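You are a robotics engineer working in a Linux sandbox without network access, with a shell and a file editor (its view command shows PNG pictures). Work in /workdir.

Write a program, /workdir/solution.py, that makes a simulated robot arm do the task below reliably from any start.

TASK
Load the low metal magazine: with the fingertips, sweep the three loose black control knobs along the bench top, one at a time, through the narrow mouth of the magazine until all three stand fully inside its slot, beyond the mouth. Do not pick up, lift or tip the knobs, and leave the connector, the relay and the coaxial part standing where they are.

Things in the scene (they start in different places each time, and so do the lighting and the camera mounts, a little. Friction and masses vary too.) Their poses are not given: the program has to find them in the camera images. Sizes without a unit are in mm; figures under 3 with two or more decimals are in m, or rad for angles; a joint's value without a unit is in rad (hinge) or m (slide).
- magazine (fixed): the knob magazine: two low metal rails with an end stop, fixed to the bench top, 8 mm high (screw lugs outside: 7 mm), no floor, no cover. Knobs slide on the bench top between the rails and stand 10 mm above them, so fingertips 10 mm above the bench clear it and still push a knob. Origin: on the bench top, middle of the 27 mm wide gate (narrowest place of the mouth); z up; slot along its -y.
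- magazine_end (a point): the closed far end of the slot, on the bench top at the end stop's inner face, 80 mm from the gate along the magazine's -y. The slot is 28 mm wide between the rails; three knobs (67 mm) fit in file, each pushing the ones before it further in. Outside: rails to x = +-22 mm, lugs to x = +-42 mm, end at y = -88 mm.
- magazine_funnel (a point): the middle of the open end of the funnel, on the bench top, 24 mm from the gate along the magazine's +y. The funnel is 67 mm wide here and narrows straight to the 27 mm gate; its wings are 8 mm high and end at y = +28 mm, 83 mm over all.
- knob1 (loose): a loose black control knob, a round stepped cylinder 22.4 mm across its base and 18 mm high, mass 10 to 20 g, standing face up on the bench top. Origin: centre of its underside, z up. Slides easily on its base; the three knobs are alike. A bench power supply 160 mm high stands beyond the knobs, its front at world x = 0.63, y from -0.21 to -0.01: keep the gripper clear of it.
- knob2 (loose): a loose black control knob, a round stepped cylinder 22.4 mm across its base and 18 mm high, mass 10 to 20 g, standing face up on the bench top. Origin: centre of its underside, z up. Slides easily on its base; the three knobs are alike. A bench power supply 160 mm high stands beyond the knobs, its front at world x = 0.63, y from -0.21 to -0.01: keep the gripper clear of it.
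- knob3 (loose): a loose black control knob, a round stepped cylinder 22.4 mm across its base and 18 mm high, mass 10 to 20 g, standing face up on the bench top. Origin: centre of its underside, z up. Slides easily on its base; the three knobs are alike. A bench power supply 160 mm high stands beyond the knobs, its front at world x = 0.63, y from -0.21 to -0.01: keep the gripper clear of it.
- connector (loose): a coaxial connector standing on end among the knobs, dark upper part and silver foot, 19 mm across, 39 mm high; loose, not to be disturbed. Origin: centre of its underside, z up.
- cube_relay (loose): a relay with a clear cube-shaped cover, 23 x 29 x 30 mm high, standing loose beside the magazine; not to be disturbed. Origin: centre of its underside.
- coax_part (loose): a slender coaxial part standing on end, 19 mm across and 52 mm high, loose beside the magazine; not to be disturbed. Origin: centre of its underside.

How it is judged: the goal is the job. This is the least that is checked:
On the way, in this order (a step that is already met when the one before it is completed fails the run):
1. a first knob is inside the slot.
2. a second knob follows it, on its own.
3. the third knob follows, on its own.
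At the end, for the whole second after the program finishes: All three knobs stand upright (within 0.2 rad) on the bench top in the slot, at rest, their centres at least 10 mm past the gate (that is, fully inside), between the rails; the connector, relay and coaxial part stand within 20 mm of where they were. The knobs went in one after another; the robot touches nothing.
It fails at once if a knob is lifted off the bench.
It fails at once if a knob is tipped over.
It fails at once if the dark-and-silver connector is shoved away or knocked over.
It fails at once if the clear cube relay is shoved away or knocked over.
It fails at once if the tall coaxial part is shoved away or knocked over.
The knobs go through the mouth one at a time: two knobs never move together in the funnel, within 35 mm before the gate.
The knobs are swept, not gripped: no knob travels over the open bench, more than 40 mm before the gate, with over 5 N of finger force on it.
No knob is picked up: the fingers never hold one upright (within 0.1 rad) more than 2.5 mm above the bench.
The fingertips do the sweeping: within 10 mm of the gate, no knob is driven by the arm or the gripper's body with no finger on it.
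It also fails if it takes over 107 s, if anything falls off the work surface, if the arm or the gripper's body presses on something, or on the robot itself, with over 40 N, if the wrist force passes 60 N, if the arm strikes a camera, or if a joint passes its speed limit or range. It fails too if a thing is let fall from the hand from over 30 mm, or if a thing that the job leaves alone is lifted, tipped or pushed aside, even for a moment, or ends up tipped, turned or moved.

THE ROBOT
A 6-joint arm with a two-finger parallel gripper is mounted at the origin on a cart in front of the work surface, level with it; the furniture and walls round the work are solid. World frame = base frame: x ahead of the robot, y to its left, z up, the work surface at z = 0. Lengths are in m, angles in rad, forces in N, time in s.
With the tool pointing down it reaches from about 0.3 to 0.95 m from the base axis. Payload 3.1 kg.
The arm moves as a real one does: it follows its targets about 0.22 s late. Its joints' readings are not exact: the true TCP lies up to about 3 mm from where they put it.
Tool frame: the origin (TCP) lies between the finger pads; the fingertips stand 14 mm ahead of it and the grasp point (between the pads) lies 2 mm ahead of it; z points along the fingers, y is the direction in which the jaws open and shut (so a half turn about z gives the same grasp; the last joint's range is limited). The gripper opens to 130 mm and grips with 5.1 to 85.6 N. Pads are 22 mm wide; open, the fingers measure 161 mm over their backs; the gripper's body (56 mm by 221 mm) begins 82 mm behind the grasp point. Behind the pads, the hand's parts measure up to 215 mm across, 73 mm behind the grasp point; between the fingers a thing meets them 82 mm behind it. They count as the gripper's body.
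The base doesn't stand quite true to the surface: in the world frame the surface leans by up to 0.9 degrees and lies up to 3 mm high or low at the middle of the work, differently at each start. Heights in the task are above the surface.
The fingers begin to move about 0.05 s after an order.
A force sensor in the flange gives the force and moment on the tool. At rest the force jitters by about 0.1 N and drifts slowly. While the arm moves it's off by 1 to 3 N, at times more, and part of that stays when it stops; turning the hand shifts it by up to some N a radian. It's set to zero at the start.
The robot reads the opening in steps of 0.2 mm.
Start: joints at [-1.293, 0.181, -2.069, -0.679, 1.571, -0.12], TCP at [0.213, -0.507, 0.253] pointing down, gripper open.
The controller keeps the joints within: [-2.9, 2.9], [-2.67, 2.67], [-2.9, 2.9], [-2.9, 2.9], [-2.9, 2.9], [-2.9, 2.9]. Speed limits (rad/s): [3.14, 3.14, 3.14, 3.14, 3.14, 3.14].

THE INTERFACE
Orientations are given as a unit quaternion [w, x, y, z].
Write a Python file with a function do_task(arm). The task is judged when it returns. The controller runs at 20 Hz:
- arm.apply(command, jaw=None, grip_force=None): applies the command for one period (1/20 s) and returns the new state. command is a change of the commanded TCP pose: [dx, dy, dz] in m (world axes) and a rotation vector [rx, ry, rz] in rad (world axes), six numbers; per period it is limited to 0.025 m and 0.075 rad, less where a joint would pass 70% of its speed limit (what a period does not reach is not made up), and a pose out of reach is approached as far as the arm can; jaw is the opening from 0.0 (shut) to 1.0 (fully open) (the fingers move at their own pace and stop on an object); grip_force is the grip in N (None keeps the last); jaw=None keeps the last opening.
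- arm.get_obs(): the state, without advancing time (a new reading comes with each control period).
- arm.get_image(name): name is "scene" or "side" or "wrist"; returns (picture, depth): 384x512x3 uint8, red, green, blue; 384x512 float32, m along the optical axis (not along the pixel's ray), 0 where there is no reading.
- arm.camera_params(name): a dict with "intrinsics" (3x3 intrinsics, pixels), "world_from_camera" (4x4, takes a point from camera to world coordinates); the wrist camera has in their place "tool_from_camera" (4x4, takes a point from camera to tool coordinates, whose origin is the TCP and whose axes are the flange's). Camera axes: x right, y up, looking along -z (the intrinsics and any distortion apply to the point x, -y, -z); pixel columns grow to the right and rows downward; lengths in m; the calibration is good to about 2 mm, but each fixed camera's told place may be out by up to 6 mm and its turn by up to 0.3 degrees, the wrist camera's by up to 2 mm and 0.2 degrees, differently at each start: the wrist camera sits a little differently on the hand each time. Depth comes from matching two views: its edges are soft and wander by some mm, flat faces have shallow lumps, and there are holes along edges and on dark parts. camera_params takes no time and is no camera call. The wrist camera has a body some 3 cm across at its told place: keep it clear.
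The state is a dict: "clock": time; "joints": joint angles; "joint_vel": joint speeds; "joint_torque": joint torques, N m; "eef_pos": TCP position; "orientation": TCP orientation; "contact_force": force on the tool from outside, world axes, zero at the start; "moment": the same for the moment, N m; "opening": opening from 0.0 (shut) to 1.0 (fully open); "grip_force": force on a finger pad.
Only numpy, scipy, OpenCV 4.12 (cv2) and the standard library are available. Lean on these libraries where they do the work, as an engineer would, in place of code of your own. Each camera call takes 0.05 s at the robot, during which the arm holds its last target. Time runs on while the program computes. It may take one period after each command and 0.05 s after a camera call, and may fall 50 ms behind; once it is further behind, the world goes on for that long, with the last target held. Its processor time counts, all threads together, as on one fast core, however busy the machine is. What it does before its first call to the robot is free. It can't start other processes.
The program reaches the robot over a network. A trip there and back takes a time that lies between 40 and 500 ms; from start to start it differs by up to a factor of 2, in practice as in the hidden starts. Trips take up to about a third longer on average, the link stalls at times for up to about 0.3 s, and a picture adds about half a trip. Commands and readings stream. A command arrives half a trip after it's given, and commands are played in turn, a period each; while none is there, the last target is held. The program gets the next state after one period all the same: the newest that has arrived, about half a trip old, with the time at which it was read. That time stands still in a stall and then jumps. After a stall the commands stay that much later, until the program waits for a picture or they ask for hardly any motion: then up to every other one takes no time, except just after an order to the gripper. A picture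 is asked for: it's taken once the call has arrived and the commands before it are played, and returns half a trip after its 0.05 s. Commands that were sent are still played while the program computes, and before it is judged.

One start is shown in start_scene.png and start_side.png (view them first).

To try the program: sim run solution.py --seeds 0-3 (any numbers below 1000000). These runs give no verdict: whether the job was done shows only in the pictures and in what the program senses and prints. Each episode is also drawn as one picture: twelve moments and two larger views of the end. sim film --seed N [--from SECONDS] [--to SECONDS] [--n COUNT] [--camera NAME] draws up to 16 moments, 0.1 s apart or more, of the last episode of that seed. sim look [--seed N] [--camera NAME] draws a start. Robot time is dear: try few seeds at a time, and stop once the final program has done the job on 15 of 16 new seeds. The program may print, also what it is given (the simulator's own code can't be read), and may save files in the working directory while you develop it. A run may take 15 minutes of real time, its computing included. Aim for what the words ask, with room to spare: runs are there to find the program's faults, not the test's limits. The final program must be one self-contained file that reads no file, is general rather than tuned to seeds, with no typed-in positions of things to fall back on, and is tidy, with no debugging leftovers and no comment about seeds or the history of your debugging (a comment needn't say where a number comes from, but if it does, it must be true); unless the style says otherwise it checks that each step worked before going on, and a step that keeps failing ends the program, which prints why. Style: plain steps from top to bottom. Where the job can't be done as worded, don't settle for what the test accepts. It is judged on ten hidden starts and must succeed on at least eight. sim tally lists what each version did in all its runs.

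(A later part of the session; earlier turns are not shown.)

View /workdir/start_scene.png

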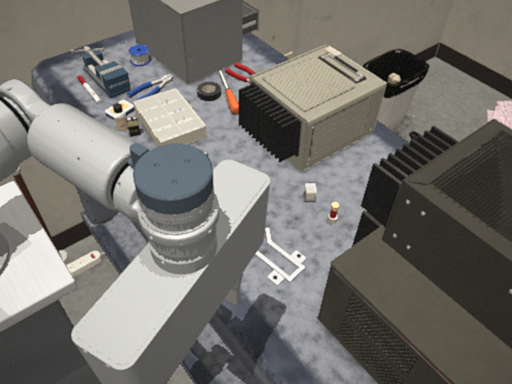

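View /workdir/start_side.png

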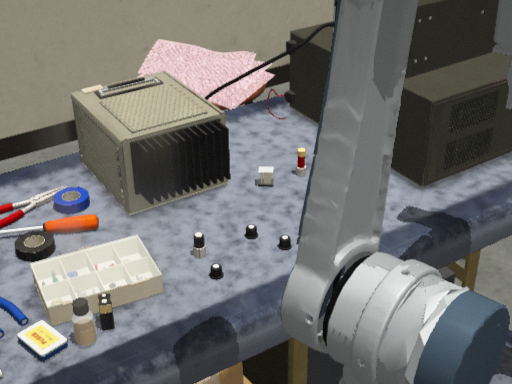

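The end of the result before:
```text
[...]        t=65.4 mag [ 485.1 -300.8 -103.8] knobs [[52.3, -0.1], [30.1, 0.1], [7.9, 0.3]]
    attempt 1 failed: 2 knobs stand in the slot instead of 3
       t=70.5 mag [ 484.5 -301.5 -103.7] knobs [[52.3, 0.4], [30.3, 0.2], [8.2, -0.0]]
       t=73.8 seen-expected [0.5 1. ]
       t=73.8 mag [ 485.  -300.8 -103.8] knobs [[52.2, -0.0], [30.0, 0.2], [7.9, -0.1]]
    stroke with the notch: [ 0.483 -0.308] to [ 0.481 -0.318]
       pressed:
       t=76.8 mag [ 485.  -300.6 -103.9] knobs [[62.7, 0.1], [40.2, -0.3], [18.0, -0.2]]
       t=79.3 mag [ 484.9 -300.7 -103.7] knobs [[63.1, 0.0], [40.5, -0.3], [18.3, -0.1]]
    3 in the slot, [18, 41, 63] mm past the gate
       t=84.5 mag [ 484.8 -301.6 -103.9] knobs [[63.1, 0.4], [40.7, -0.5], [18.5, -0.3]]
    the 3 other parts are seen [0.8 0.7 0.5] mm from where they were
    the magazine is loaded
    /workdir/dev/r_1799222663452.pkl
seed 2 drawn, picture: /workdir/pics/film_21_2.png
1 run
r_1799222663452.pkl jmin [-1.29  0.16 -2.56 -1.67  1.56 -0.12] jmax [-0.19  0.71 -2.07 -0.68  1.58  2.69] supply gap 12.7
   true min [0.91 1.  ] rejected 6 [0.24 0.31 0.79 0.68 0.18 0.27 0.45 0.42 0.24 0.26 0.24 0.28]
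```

```bash
cd /workdir; md5sum solution.py; sim run solution.py --seeds 100-103
```

```text
3cbb05660d9750cd9b7f5fa00ba0f955  solution.py
seed 100: ran (69.12 s, 0.94 s of it while the program computed)
  peaks (forces smoothed over 0.04 s; joint_speed as a share of its limit): {'wrist_N': 1.75, 'joint_speed': 0.41}
  printed:
    stroke with the back: [ 0.518 -0.18 ] to [ 0.533 -0.257]
    stroke with the notch: [ 0.534 -0.255] to [ 0.519 -0.305]
    1 in the slot, [23] mm past the gate
    stroke with the back: [ 0.455 -0.161] to [ 0.533 -0.255]
    stroke with the notch: [ 0.534 -0.252] to [ 0.52  -0.305]
    2 in the slot, [22, 45] mm past the gate
    stroke with the back: [ 0.446 -0.051] to [ 0.534 -0.255]
    stroke with the notch: [ 0.534 -0.252] to [ 0.521 -0.3  ]
    3 in the slot, [16, 39, 61] mm past the gate
    the 3 other parts are seen [0.3 0.6 0.7] mm from where they were
    the magazine is loaded
seed 101: ran (73.98 s, 1.02 s of it while the program computed)
  peaks (forces smoothed over 0.04 s; joint_speed as a share of its limit): {'wrist_N': 2.35, 'joint_speed': 0.41}
  printed:
    stroke with the back: [ 0.526 -0.178] to [ 0.532 -0.285]
    stroke with the notch: [ 0.532 -0.284] to [ 0.534 -0.321]
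    1 in the slot, [26] mm past the gate
    stroke with the back: [ 0.438 -0.145] to [ 0.532 -0.285]
    stroke with the notch: [ 0.532 -0.283] to [ 0.534 -0.321]
    2 in the slot, [24, 46] mm past the gate
    stroke with the back: [ 0.442 -0.078] to [ 0.532 -0.285]
    stroke with the back: [ 0.53  -0.284] to [ 0.533 -0.317]
    3 in the slot, [19, 41, 63] mm past the gate
    the 3 other parts are seen [0.4 0.6 0.5] mm from where they were
    the magazine is loaded
seed 102: ran (66.53 s, 1.07 s of it while the program computed)
  peaks (forces smoothed over 0.04 s; joint_speed as a share of its limit): {'wrist_N': 2.57, 'joint_speed': 0.45}
  printed:
    stroke with the notch: [ 0.448 -0.166] to [ 0.48  -0.257]
    stroke with the notch: [ 0.481 -0.256] to [ 0.475 -0.307]
    1 in the slot, [24] mm past the gate
    stroke with the notch: [ 0.451 -0.052] to [ 0.481 -0.256]
    stroke with the notch: [ 0.482 -0.256] to [ 0.475 -0.308]
    2 in the slot, [24, 46] mm past the gate
    stroke with the notch: [ 0.53  -0.177] to [ 0.478 -0.197]
    stroke with the notch: [ 0.477 -0.196] to [ 0.482 -0.246]
    stroke with the notch: [ 0.483 -0.246] to [ 0.476 -0.301]
    3 in the slot, [18, 40, 63] mm past the gate
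    the 3 other parts are seen [0.4 0.2 0.5] mm from where they were
    the magazine is loaded
seed 103: ran (58.27 s, 0.97 s of it while the program computed)
  peaks (forces smoothed over 0.04 s; joint_speed as a share of its limit): {'wrist_N': 2.86, 'joint_speed': 0.38}
  printed:
    stroke with the notch: [ 0.452 -0.184] to [ 0.48  -0.269]
    stroke with the notch: [ 0.479 -0.27 ] to [ 0.494 -0.329]
    1 in the slot, [23] mm past the gate
    stroke with the back: [ 0.518 -0.167] to [ 0.482 -0.278]
    stroke with the notch: [ 0.483 -0.277] to [ 0.493 -0.329]
    2 in the slot, [23, 46] mm past the gate
    stroke with the back: [ 0.505 -0.077] to [ 0.482 -0.278]
    stroke with the notch: [ 0.482 -0.277] to [ 0.492 -0.323]
    3 in the slot, [17, 40, 62] mm past the gate
    the 3 other parts are seen [0.  0.1 0.3] mm from where they were
    the magazine is loaded
seed 100 drawn, picture: /workdir/pics/film_25_100.png
seed 101 drawn, picture: /workdir/pics/film_25_101.png
seed 102 drawn, picture: /workdir/pics/film_25_102.png
seed 103 drawn, picture: /workdir/pics/film_25_103.png
4 run
```

View /workdir/pics/film_25_101.png

```bash
cd /workdir; sim run solution.py --seeds 104-107
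```

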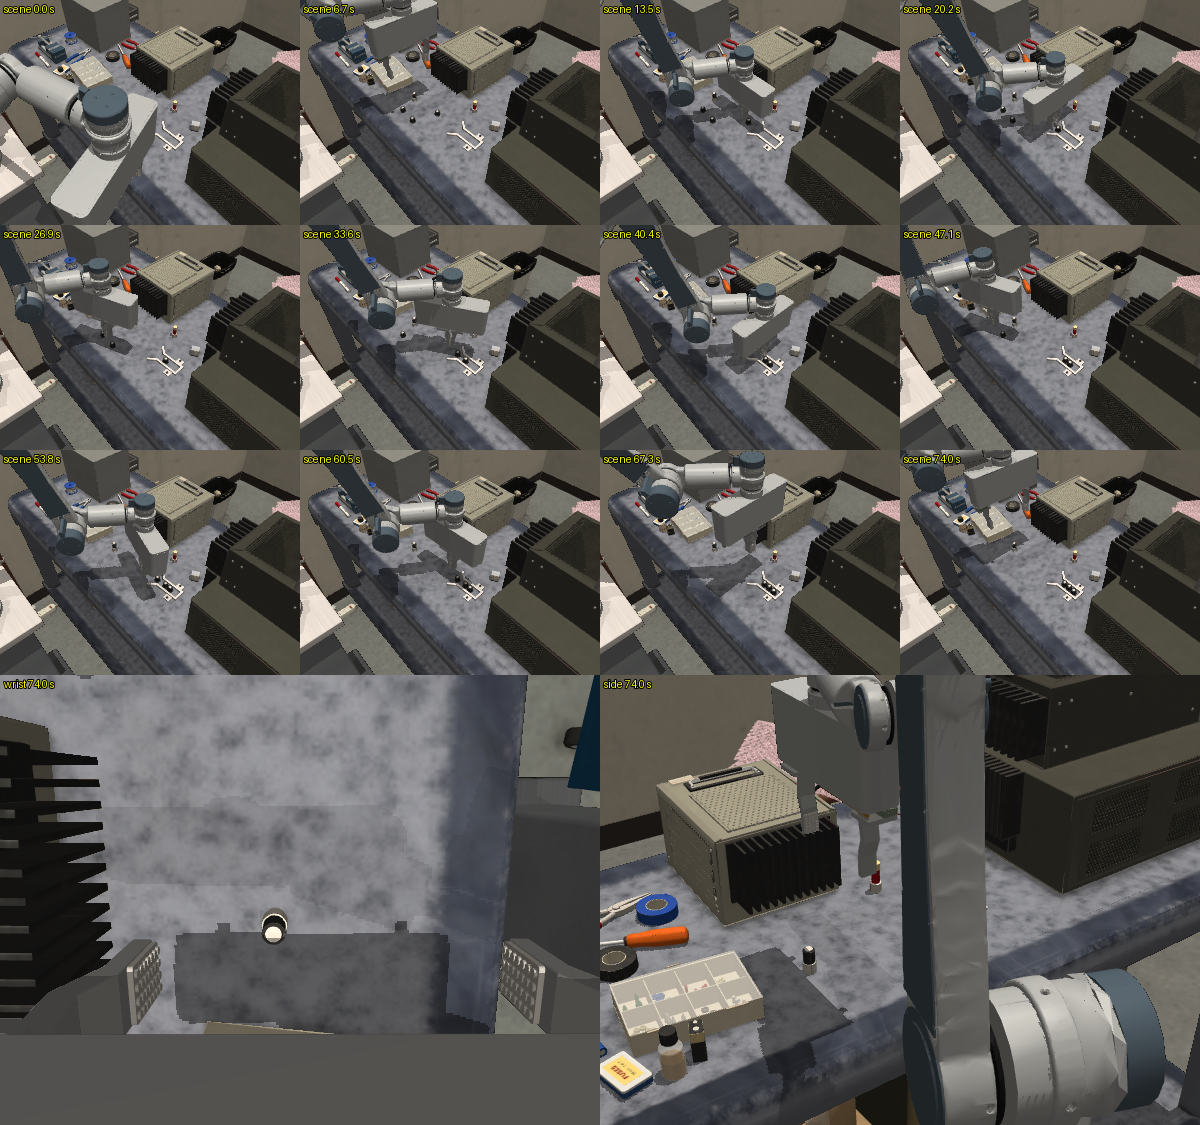

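```text
seed 104: ran (67.13 s, 1.12 s of it while the program computed)
  peaks (forces smoothed over 0.04 s; joint_speed as a share of its limit): {'wrist_N': 2.53, 'joint_speed': 0.4}
  printed:
    stroke with the back: [ 0.517 -0.15 ] to [ 0.529 -0.258]
    stroke with the notch: [ 0.53  -0.258] to [ 0.52 -0.3 ]
    1 in the slot, [23] mm past the gate
    stroke with the back: [ 0.44  -0.154] to [ 0.534 -0.24 ]
    stroke with the back: [ 0.533 -0.238] to [ 0.519 -0.302]
    2 in the slot, [24, 46] mm past the gate
    stroke with the back: [ 0.509 -0.067] to [ 0.529 -0.259]
    stroke with the notch: [ 0.53  -0.258] to [ 0.522 -0.294]
    3 in the slot, [17, 39, 62] mm past the gate
    the 3 other parts are seen [0.1 0.5 1.2] mm from where they were
    the magazine is loaded
seed 105: ran (61.51 s, 1.08 s of it while the program computed)
  peaks (forces smoothed over 0.04 s; joint_speed as a share of its limit): {'wrist_N': 1.94, 'joint_speed': 0.45}
  printed:
    stroke with the notch: [ 0.441 -0.179] to [ 0.511 -0.24 ]
    stroke with the back: [ 0.51 -0.24] to [ 0.511 -0.285]
    1 in the slot, [24] mm past the gate
    stroke with the back: [ 0.516 -0.176] to [ 0.51  -0.223]
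    stroke with the back: [ 0.51  -0.223] to [ 0.511 -0.284]
    2 in the slot, [24, 46] mm past the gate
    stroke with the back: [ 0.512 -0.055] to [ 0.511 -0.222]
    stroke with the back: [ 0.511 -0.222] to [ 0.511 -0.278]
    3 in the slot, [18, 40, 62] mm past the gate
    the 3 other parts are seen [0.6 2.1 0.3] mm from where they were
    the magazine is loaded
seed 106: ran (68.06 s, 0.99 s of it while the program computed)
  peaks (forces smoothed over 0.04 s; joint_speed as a share of its limit): {'wrist_N': 2.65, 'joint_speed': 0.41}
  printed:
    stroke with the back: [ 0.507 -0.188] to [ 0.537 -0.289]
    stroke with the notch: [ 0.538 -0.288] to [ 0.535 -0.34 ]
    1 in the slot, [23] mm past the gate
    stroke with the back: [ 0.454 -0.184] to [ 0.536 -0.288]
    stroke with the notch: [ 0.538 -0.286] to [ 0.535 -0.34 ]
    2 in the slot, [23, 46] mm past the gate
    stroke with the back: [ 0.518 -0.06 ] to [ 0.536 -0.278]
    stroke with the notch: [ 0.538 -0.276] to [ 0.535 -0.334]
    3 in the slot, [18, 40, 63] mm past the gate
    the 3 other parts are seen [0.3 1.4 0.5] mm from where they were
    the magazine is loaded
seed 107: ran (64.41 s, 1.06 s of it while the program computed)
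  peaks (forces smoothed over 0.04 s; joint_speed as a share of its limit): {'wrist_N': 1.87, 'joint_speed': 0.5}
  printed:
    stroke with the notch: [ 0.444 -0.186] to [ 0.509 -0.264]
    stroke with the back: [ 0.509 -0.264] to [ 0.515 -0.315]
    1 in the slot, [24] mm past the gate
    stroke with the back: [ 0.503 -0.149] to [ 0.506 -0.254]
    stroke with the back: [ 0.506 -0.254] to [ 0.515 -0.315]
    2 in the slot, [23, 46] mm past the gate
    stroke with the notch: [ 0.432 -0.074] to [ 0.509 -0.271]
    stroke with the back: [ 0.508 -0.272] to [ 0.514 -0.309]
    3 in the slot, [18, 41, 62] mm past the gate
    the 3 other parts are seen [0.3 0.3 1.1] mm from where they were
    the magazine is loaded
seed 104 drawn, picture: /workdir/pics/film_29_104.png
seed 105 drawn, picture: /workdir/pics/film_29_105.png
seed 106 drawn, picture: /workdir/pics/film_29_106.png
seed 107 drawn, picture: /workdir/pics/film_29_107.png
4 run
```

```bash
cd /workdir; sim run solution.py --seeds 108-111 | grep -v "stroke with"; sim run solution.py --seeds 112-115 | grep -v "stroke with"
```

```text
seed 108: ran (61.53 s, 1.1 s of it while the program computed)
  peaks (forces smoothed over 0.04 s; joint_speed as a share of its limit): {'wrist_N': 2.5, 'joint_speed': 0.46}
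  printed:
    1 in the slot, [24] mm past the gate
    2 in the slot, [23, 46] mm past the gate
    3 in the slot, [18, 40, 63] mm past the gate
    the 3 other parts are seen [0.8 0.3 0.1] mm from where they were
    the magazine is loaded
seed 109: ran (60.08 s, 1.07 s of it while the program computed)
  peaks (forces smoothed over 0.04 s; joint_speed as a share of its limit): {'wrist_N': 2.59, 'joint_speed': 0.42}
  printed:
    1 in the slot, [24] mm past the gate
    2 in the slot, [24, 46] mm past the gate
    3 in the slot, [18, 40, 62] mm past the gate
    the 3 other parts are seen [1.2 0.1 0.2] mm from where they were
    the magazine is loaded
seed 110: ran (63.43 s, 1.11 s of it while the program computed)
  peaks (forces smoothed over 0.04 s; joint_speed as a share of its limit): {'wrist_N': 2.69, 'joint_speed': 0.4}
  printed:
    1 in the slot, [24] mm past the gate
    2 in the slot, [23, 45] mm past the gate
    3 in the slot, [18, 40, 63] mm past the gate
    the 3 other parts are seen [0.3 0.4 1.8] mm from where they were
    the magazine is loaded
seed 111: ran (62.38 s, 1.11 s of it while the program computed)
  peaks (forces smoothed over 0.04 s; joint_speed as a share of its limit): {'wrist_N': 1.86, 'joint_speed': 0.38}
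  printed:
    1 in the slot, [24] mm past the gate
    2 in the slot, [23, 46] mm past the gate
    3 in the slot, [17, 40, 62] mm past the gate
    the 3 other parts are seen [0.8 0.6 0.2] mm from where they were
    the magazine is loaded
seed 108 drawn, picture: /workdir/pics/film_33_108.png
seed 109 drawn, picture: /workdir/pics/film_33_109.png
seed 110 drawn, picture: /workdir/pics/film_33_110.png
seed 111 drawn, picture: /workdir/pics/film_33_111.png
4 run
seed 112: ran (62.99 s, 1.1 s of it while the program computed)
  peaks (forces smoothed over 0.04 s; joint_speed as a share of its limit): {'wrist_N': 2.51, 'joint_speed': 0.39}
  printed:
    1 in the slot, [24] mm past the gate
    2 in the slot, [24, 46] mm past the gate
    3 in the slot, [19, 41, 63] mm past the gate
    the 3 other parts are seen [0.4 1.1 0.2] mm from where they were
    the magazine is loaded
seed 113: ran (62.89 s, 1.05 s of it while the program computed)
  peaks (forces smoothed over 0.04 s; joint_speed as a share of its limit): {'wrist_N': 2.63, 'joint_speed': 0.38}
  printed:
    1 in the slot, [24] mm past the gate
    2 in the slot, [24, 46] mm past the gate
    3 in the slot, [18, 40, 62] mm past the gate
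    the 3 other parts are seen [0.2 0.6 0.4] mm from where they were
    the magazine is loaded
seed 114: ran (64.56 s, 1.12 s of it while the program computed)
  peaks (forces smoothed over 0.04 s; joint_speed as a share of its limit): {'wrist_N': 1.86, 'joint_speed': 0.38}
  printed:
    1 in the slot, [23] mm past the gate
    2 in the slot, [23, 46] mm past the gate
    3 in the slot, [17, 39, 62] mm past the gate
    the 3 other parts are seen [0.2 1.  1.8] mm from where they were
    the magazine is loaded
seed 115: ran (59.83 s, 1.07 s of it while the program computed)
  peaks (forces smoothed over 0.04 s; joint_speed as a share of its limit): {'wrist_N': 1.94, 'joint_speed': 0.43}
  printed:
    1 in the slot, [24] mm past the gate
    2 in the slot, [24, 46] mm past the gate
    3 in the slot, [18, 40, 63] mm past the gate
    the 3 other parts are seen [0.3 0.8 1. ] mm from where they were
    the magazine is loaded
seed 112 drawn, picture: /workdir/pics/film_37_112.png
seed 113 drawn, picture: /workdir/pics/film_37_113.png
seed 114 drawn, picture: /workdir/pics/film_37_114.png
seed 115 drawn, picture: /workdir/pics/film_37_115.png
4 run
```

```bash
cd /workdir; python3 - <<'E'
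import cv2,glob,numpy as np
t=[]
for s in range(100,116):
    im=cv2.imread(glob.glob(f'pics/film_*_{s}.png')[0])[450+55:450+175,900+85:900+225]
    im=cv2.resize(im,None,fx=3.4,fy=3.4,interpolation=cv2.INTER_CUBIC); cv2.putText(im,str(s),(5,20),0,.7,(0,255,255),2); t.append(im)
cv2.imwrite('dev/a.png',np.vstack([np.hstack(t[i:i+4]) for i in range(0,16,4)]))
E
sim tally; md5sum solution.py
```

View /workdir/dev/a.png

```text
version 1, dev/probe0.py: 1 runs, on seeds 0; peak wrist force 0 N, highest fall 0 mm, largest shift of a thing to be left alone 0 mm
version 2, dev/probe1.py: 4 runs, on seeds 0-3; peak wrist force 2 N, highest fall 0 mm, largest shift of a thing to be left alone 0 mm
version 3, dev/run.py: 1 runs, on seeds 0; peak wrist force 10 N, highest fall 1 mm, largest shift of a thing to be left alone 0 mm
version 4, dev/run.py: 3 runs, on seeds 0-2; peak wrist force 2 N, highest fall 0 mm, largest shift of a thing to be left alone 0 mm
version 5, dev/run.py: 1 runs, on seeds 1; peak wrist force 2 N, highest fall 0 mm, largest shift of a thing to be left alone 0 mm
version 6, dev/run.py: 4 runs, on seeds 3-6; peak wrist force 3 N, highest fall 0 mm, largest shift of a thing to be left alone 0 mm
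version 7, dev/run.py: 2 runs, on seeds 4-5; peak wrist force 43 N, highest fall 0 mm, largest shift of a thing to be left alone 0 mm
version 8, dev/run.py: 3 runs, on seeds 1,4-5; peak wrist force 3 N, highest fall 0 mm, largest shift of a thing to be left alone 0 mm
version 9, dev/run.py: 1 runs, on seeds 2; peak wrist force 2 N, highest fall 0 mm, largest shift of a thing to be left alone 0 mm
version 10, dev/run.py: 1 runs, on seeds 2; peak wrist force 2 N, highest fall 0 mm, largest shift of a thing to be left alone 0 mm
version 11, solution.py as it stands: 16 runs, on seeds 100-115; peak wrist force 3 N, highest fall 0 mm, largest shift of a thing to be left alone 0 mm
3cbb05660d9750cd9b7f5fa00ba0f955  solution.py
```

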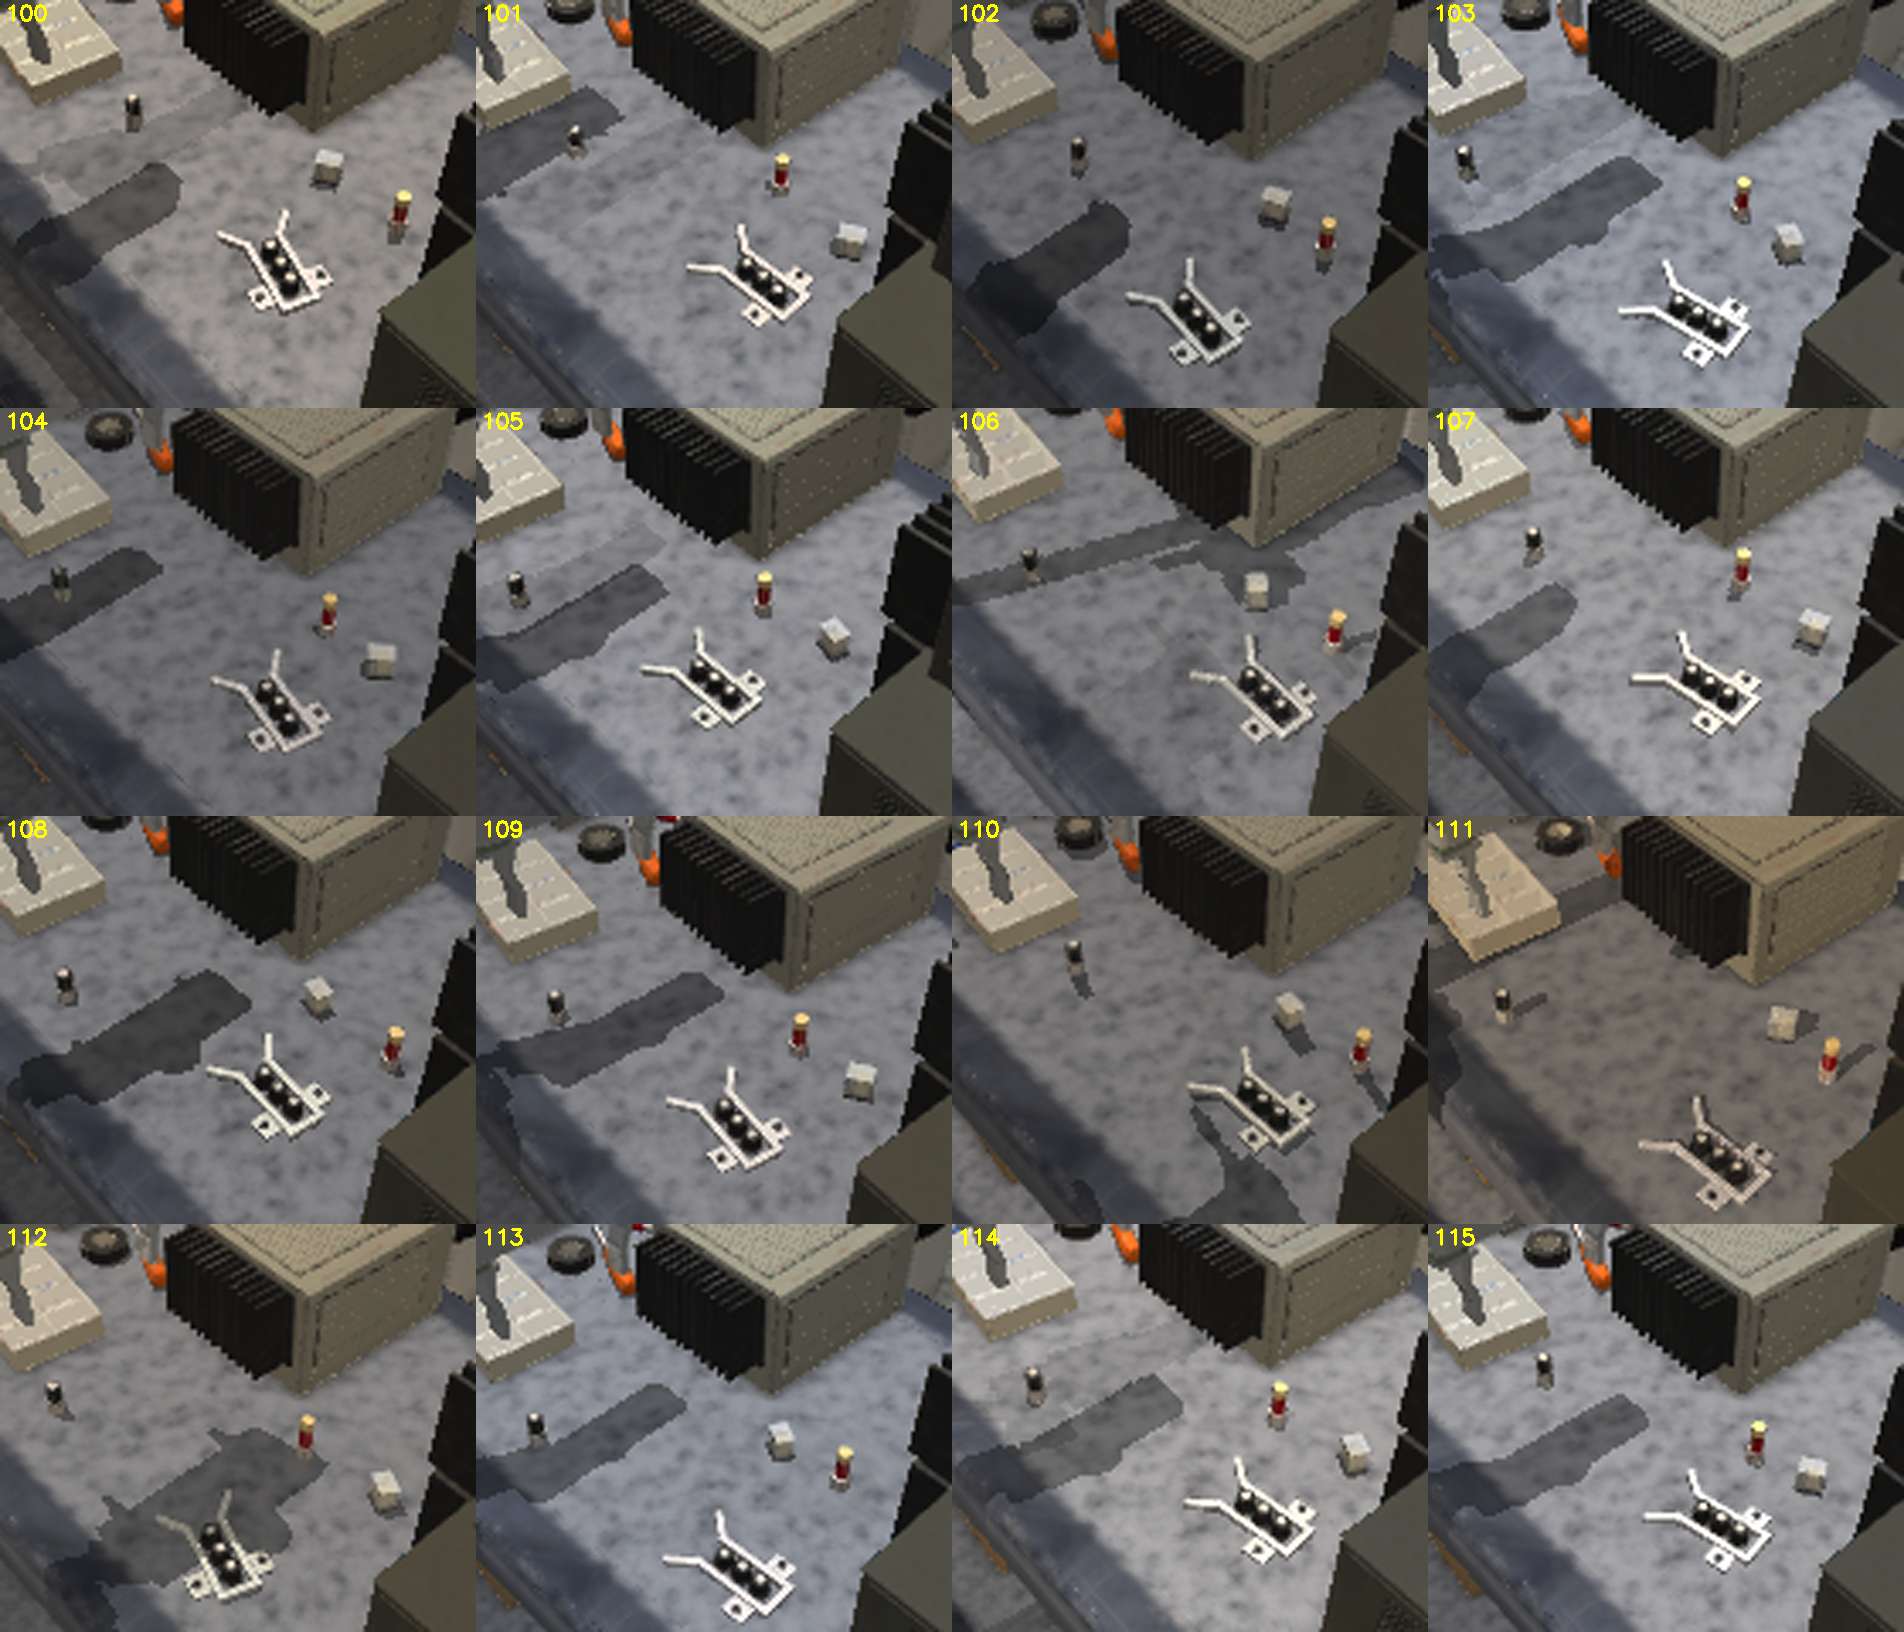

